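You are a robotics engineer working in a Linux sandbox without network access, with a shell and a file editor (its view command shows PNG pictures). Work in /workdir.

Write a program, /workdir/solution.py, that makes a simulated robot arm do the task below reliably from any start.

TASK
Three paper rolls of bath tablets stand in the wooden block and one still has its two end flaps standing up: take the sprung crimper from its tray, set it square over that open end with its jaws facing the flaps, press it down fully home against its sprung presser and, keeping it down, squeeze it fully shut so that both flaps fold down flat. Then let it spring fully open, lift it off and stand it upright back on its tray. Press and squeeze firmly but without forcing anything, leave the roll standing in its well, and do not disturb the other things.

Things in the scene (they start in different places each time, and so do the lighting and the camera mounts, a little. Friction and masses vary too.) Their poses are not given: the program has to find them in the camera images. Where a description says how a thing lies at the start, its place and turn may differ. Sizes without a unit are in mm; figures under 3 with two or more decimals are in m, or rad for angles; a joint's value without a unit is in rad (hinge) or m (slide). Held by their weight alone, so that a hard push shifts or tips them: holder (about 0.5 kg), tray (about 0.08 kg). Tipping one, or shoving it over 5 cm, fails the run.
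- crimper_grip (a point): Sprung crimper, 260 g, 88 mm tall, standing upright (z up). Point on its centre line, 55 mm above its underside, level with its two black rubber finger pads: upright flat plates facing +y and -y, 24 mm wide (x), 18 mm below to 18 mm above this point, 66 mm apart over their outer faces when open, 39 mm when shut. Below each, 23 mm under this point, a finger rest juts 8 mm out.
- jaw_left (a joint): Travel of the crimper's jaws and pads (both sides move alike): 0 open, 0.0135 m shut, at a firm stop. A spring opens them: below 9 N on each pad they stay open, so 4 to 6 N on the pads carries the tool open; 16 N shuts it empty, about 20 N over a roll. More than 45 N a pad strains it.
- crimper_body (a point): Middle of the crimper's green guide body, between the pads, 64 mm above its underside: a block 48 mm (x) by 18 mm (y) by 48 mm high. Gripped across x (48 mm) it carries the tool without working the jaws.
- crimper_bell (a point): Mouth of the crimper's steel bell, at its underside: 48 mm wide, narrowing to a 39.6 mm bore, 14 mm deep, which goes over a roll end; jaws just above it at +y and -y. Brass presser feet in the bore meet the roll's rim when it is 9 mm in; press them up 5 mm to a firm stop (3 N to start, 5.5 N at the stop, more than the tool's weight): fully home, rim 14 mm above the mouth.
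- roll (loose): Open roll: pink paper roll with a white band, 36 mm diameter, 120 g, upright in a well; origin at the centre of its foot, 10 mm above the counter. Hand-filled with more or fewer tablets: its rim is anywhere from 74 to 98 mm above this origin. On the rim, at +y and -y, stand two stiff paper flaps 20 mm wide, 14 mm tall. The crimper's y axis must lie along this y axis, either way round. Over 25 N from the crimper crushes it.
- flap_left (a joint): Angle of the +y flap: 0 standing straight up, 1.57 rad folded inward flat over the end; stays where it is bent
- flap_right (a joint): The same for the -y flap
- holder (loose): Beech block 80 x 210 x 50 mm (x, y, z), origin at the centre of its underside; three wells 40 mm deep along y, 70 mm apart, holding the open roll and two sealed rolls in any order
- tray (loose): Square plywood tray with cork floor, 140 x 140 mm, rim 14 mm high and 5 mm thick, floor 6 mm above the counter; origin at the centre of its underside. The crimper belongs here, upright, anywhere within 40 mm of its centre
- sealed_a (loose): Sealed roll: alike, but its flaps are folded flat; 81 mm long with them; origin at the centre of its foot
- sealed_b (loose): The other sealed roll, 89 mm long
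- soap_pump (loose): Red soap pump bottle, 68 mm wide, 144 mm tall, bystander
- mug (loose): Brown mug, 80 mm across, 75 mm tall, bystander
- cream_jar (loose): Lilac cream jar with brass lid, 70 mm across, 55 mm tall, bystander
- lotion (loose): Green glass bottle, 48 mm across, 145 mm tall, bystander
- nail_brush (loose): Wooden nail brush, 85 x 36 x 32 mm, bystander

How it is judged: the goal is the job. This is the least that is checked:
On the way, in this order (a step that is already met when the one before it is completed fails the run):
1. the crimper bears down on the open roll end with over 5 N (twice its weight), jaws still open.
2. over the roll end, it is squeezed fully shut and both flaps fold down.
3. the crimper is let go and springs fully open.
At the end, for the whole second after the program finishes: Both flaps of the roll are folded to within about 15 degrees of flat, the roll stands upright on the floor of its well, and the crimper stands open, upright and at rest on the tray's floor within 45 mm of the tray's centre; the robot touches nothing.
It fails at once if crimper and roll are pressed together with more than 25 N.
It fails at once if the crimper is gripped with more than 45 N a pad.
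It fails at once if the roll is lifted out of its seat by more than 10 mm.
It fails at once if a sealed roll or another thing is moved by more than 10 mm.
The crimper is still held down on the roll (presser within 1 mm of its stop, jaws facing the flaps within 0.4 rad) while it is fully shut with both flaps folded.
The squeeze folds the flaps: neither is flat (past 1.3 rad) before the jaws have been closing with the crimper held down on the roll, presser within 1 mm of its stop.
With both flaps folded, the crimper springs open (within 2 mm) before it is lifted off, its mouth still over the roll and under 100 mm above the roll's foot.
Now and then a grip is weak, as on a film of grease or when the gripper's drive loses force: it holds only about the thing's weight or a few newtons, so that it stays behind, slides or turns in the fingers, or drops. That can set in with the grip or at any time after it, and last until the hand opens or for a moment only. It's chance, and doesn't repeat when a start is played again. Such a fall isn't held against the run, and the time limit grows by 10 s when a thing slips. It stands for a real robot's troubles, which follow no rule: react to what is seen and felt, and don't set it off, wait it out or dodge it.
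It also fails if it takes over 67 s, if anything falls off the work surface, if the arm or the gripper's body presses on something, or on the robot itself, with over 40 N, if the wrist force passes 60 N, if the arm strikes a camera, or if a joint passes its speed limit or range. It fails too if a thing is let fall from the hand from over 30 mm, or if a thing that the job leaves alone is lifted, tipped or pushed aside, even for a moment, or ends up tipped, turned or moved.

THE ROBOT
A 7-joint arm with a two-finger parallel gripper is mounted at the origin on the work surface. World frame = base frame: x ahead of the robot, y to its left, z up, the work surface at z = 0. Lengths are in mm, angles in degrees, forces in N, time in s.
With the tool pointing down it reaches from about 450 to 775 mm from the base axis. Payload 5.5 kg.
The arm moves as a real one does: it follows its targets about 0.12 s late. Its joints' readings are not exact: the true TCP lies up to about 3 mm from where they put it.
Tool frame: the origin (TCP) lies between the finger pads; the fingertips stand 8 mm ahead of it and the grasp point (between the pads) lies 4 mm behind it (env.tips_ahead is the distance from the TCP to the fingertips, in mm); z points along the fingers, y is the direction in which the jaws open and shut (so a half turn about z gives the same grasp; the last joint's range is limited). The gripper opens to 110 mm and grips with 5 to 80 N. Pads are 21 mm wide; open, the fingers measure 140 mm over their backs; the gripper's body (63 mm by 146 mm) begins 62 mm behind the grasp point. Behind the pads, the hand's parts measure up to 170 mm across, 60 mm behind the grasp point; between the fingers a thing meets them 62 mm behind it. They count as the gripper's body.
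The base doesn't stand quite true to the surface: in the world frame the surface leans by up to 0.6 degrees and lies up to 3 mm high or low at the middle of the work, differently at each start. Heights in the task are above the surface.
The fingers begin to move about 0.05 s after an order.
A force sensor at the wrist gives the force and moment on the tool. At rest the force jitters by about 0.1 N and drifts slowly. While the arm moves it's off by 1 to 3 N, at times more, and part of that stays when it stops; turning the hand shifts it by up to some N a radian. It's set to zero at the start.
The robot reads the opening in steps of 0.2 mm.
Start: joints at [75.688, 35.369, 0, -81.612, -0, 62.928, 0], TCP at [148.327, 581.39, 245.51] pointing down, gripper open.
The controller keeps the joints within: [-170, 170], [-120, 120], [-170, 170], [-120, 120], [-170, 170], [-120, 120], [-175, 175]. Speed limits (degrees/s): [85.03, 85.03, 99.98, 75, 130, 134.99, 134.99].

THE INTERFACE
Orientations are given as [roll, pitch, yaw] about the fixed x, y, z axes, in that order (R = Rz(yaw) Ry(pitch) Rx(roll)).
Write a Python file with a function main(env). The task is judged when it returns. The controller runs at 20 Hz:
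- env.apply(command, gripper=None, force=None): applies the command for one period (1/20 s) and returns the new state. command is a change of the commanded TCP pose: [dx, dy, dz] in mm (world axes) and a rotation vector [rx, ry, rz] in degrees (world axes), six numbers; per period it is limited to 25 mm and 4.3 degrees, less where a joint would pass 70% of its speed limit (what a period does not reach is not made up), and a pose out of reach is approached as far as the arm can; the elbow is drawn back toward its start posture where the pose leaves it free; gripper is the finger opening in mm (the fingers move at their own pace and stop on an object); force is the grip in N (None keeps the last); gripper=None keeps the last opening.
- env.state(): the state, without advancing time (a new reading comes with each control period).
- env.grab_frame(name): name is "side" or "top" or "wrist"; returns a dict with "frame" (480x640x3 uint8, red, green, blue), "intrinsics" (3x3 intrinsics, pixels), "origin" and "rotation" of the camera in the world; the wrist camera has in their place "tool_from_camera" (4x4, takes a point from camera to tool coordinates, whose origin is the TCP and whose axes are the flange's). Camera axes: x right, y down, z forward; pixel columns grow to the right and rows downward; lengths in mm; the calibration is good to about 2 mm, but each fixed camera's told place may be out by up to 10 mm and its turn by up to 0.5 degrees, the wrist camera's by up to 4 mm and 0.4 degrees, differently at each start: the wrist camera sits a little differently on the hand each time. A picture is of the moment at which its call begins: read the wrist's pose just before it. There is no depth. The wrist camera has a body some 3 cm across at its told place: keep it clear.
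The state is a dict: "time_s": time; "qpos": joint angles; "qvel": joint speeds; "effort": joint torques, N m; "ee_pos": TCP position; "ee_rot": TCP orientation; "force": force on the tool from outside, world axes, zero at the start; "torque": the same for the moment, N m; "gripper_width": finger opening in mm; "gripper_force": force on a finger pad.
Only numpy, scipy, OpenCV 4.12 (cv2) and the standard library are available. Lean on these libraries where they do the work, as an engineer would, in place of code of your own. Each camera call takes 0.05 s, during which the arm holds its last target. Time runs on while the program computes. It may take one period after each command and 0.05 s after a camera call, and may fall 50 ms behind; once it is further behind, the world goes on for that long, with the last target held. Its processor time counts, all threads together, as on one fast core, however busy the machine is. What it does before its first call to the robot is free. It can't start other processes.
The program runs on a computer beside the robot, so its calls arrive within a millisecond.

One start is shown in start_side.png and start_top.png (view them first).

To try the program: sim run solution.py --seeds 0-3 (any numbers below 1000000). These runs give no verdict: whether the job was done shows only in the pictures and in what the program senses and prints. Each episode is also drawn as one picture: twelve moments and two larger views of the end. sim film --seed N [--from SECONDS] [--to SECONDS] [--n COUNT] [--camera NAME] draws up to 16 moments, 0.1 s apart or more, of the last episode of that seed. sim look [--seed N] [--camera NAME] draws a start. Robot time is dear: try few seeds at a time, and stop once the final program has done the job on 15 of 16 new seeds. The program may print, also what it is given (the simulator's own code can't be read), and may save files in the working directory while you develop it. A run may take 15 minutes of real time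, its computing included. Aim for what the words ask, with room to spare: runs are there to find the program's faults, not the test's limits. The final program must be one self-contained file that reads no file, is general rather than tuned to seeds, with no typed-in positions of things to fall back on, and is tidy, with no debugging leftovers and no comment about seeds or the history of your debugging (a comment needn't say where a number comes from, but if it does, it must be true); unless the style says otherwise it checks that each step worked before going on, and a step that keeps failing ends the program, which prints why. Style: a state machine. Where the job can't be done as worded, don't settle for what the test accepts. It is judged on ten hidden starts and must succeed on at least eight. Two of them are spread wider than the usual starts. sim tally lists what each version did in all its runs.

View /workdir/start_side.png

View /workdir/start_top.png

```bash
cd /workdir; ls -la; sim --help; sim run --help; sim look --help; sim film --help; nproc; python3 -V
```

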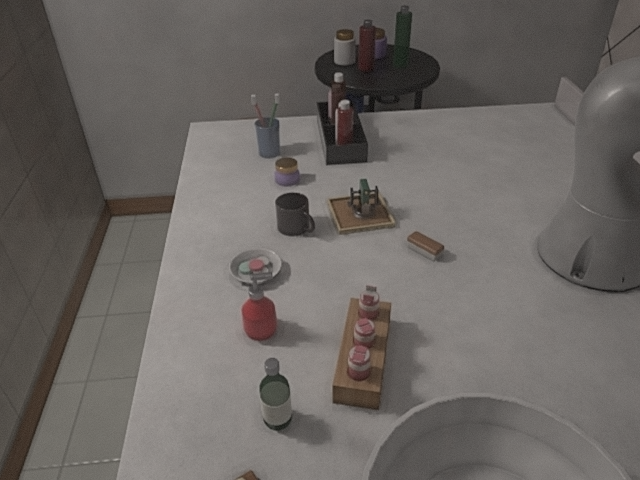

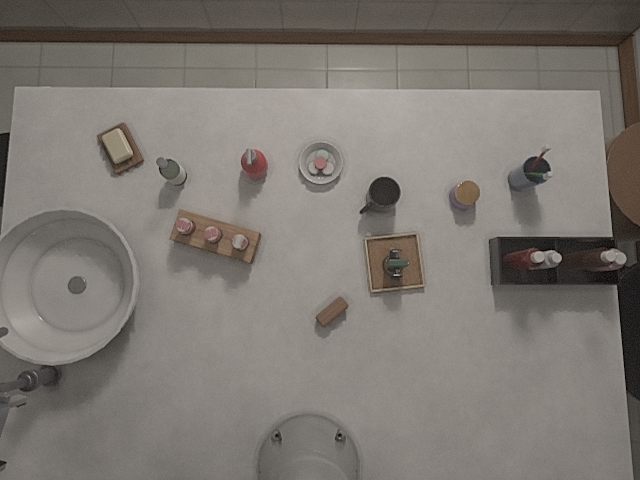

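```text
total 780
drwxr-xr-x  3 agent agent   4096 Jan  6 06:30 .
drwxr-xr-x 23 root  root    4096 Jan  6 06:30 ..
drwxr-xr-x  2 agent agent   4096 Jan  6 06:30 pics
-rw-r--r--  1 agent agent 397228 Jan  1  1970 start_side.png
-rw-r--r--  1 agent agent 388623 Jan  1  1970 start_top.png
usage: sim [-h] {run,look,film,tally} ...

positional arguments:
  {run,look,film,tally}

options:
  -h, --help            show this help message and exit
usage: sim run [-h] [--seeds SEEDS] [--film] program

positional arguments:
  program

options:
  -h, --help     show this help message and exit
  --seeds SEEDS
  --film
usage: sim look [-h] [--seed SEED] [--camera CAMERA]

options:
  -h, --help       show this help message and exit
  --seed SEED
  --camera CAMERA
usage: sim film [-h] [--seed SEED] [--from START] [--to STOP] [--n N]
                [--camera CAMERA]

options:
  -h, --help       show this help message and exit
  --seed SEED
  --from START
  --to STOP
  --n N
  --camera CAMERA
4
Python 3.13.15
```

```bash
cd /workdir; for s in 0 1 2 3; do sim look --seed $s; done; sim look --seed 0 --camera wrist; ls -la pics; sim tally
```

```text
picture: /workdir/pics/look_1.png
picture: /workdir/pics/look_2.png
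picture: /workdir/pics/look_3.png
picture: /workdir/pics/look_4.png
picture: /workdir/pics/look_5.png
total 1912
drwxr-xr-x 2 agent agent   4096 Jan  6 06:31 .
drwxr-xr-x 3 agent agent   4096 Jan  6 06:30 ..
-rw-r--r-- 1 agent agent 401763 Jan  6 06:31 look_1.png
-rw-r--r-- 1 agent agent 397957 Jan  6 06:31 look_2.png
-rw-r--r-- 1 agent agent 394039 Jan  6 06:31 look_3.png
-rw-r--r-- 1 agent agent 399359 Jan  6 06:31 look_4.png
-rw-r--r-- 1 agent agent 343713 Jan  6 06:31 look_5.png
no runs yet
```

```bash
cd /workdir; python3 -c "
import cv2,numpy as np
im=[cv2.imread(f'pics/look_{i}.png') for i in range(1,6)]
print([i.shape for i in im])
cv2.imwrite('m.png',np.vstack([np.hstack(im[:2]),np.hstack(im[2:4])]))
"
```

View /workdir/m.png

View /workdir/pics/look_5.png

```text
[(480, 640, 3), (480, 640, 3), (480, 640, 3), (480, 640, 3), (480, 640, 3)]
```

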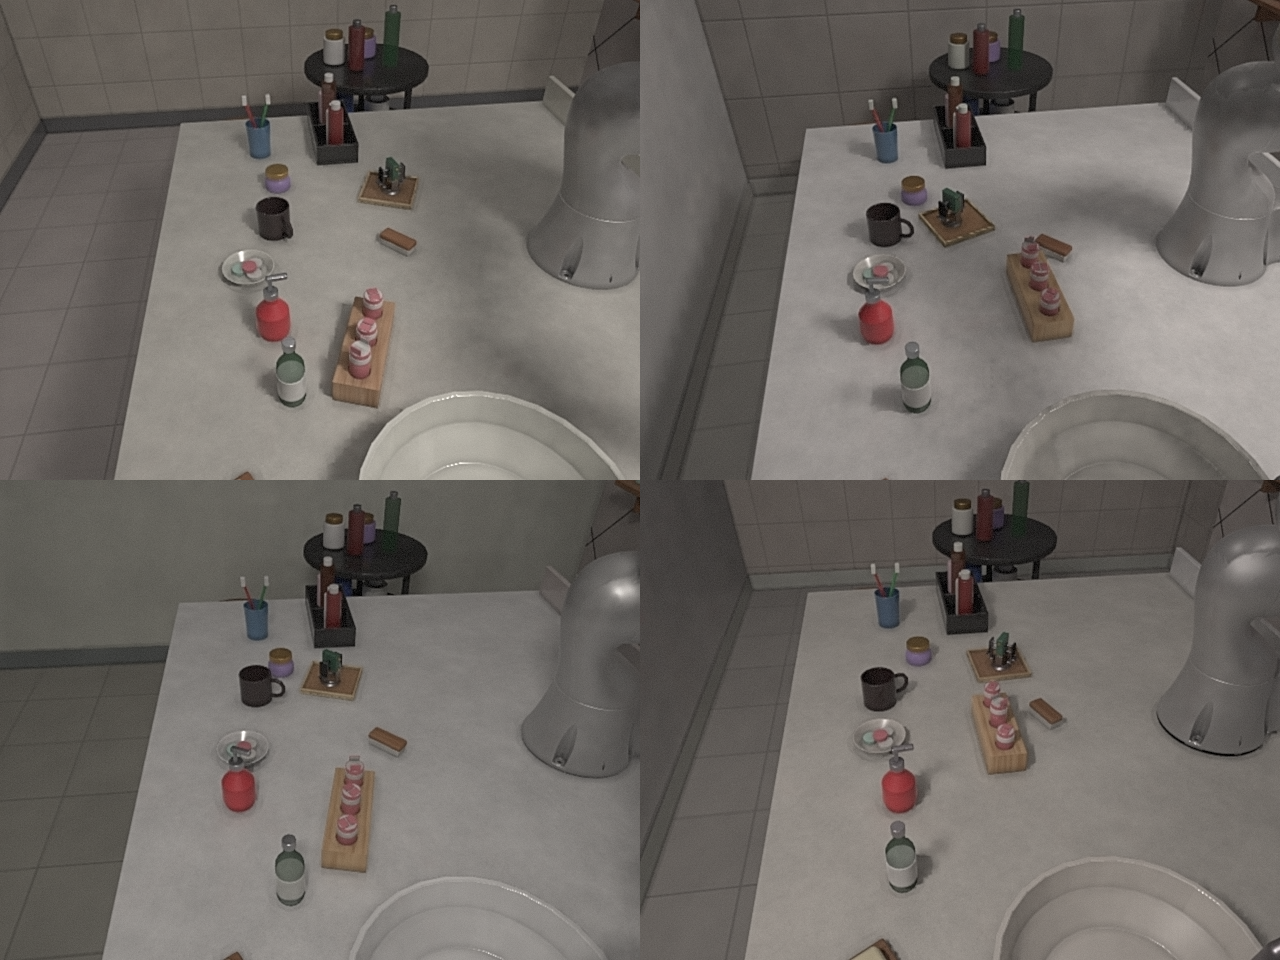

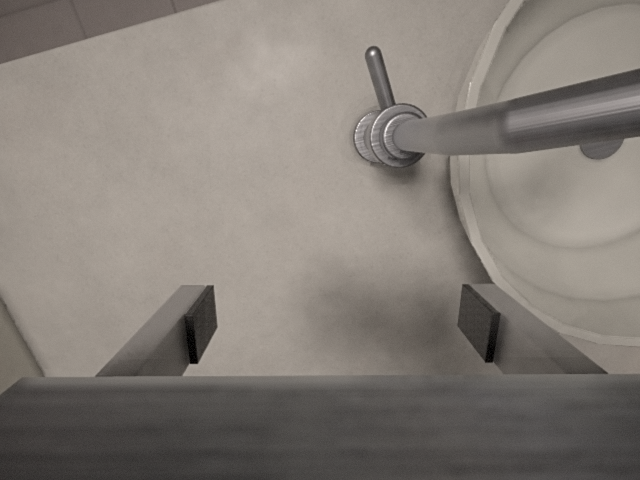

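```bash
cd /workdir; mkdir -p d; cat > probe0.py <<'E'
import numpy as np, pickle, time
def main(env):
    np.set_printoptions(precision=3,suppress=True)
    s=env.state(); print(s, env.tips_ahead, [a for a in dir(env) if a[0]!='_'])
    out={}
    for n in ('top','side','wrist'):
        f=env.grab_frame(n); out[n]=f
        print(n,{k:v for k,v in f.items() if k!='frame'})
    pickle.dump(out,open(f'd/start_{time.time():.3f}.pkl','wb'))
E
sim run probe0.py --seeds 0; ls d; for s in 0 1 2 3 4 5 6 7 8 9 10 11; do sim look --seed $s --camera top; done
```

```text
seed 0: ran (1.45 s)
  peaks (forces smoothed over 0.04 s; joint_speed as a share of its limit): {'wrist_N': 0.04, 'joint_speed': 0.0}
  printed:
    {'time_s': 0.0, 'qpos': array([ 75.687,  35.369,   0.001, -81.612,  -0.   ,  62.927,   0.001]), 'qvel': array([-0.038, -0.019, -0.029,  0.013,  0.019,  0.085,  0.008]), 'effort': array([ -0.129, -60.408,  -0.559,  24.588,  -0.644,   0.033,   0.023]), 'ee_pos': array([148.326, 581.396, 245.513]), 'ee_rot': array([ 180.   ,    0.092, -104.313]), 'force': array([0., 0., 0.]), 'torque': array([-0.003, -0.002, -0.004]), 'gripper_force': 0.0, 'gripper_width': 110.594} 8.0 ['Unreachable', 'apply', 'grab_frame', 'state', 'tips_ahead']
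    top {'intrinsics': array([[471.97 ,   0.   , 320.281],
           [  0.   , 471.97 , 231.08 ],
           [  0.   ,   0.   ,   1.   ]]), 'origin': array([ 407.867,  -24.214, 1235.419]), 'rotation': array([-171.085,    0.317,  -89.535])}
    side {'intrinsics': array([[545.859,   0.   , 325.795],
           [  0.   , 545.859, 237.117],
           [  0.   ,   0.   ,   1.   ]]), 'origin': array([697.987, 878.18 , 812.206]), 'rotation': array([-128.763,   -0.058,  173.042])}
    wrist {'intrinsics': array([[333.271,   0.   , 317.389],
           [  0.   , 333.271, 235.658],
           [  0.   ,   0.   ,   1.   ]]), 'tool_from_camera': array([[   0.001,    0.962,    0.272,  -68.455],
           [  -1.   ,    0.001,   -0.002,    7.712],
           [  -0.002,   -0.272,    0.962, -129.428],
           [   0.   ,    0.   ,    0.   ,    1.   ]])}
1 run
start_1799217091.191.pkl
picture: /workdir/pics/look_6.png
picture: /workdir/pics/look_7.png
picture: /workdir/pics/look_8.png
picture: /workdir/pics/look_9.png
picture: /workdir/pics/look_10.png
picture: /workdir/pics/look_11.png
picture: /workdir/pics/look_12.png
picture: /workdir/pics/look_13.png
picture: /workdir/pics/look_14.png
picture: /workdir/pics/look_15.png
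picture: /workdir/pics/look_16.png
picture: /workdir/pics/look_17.png
```

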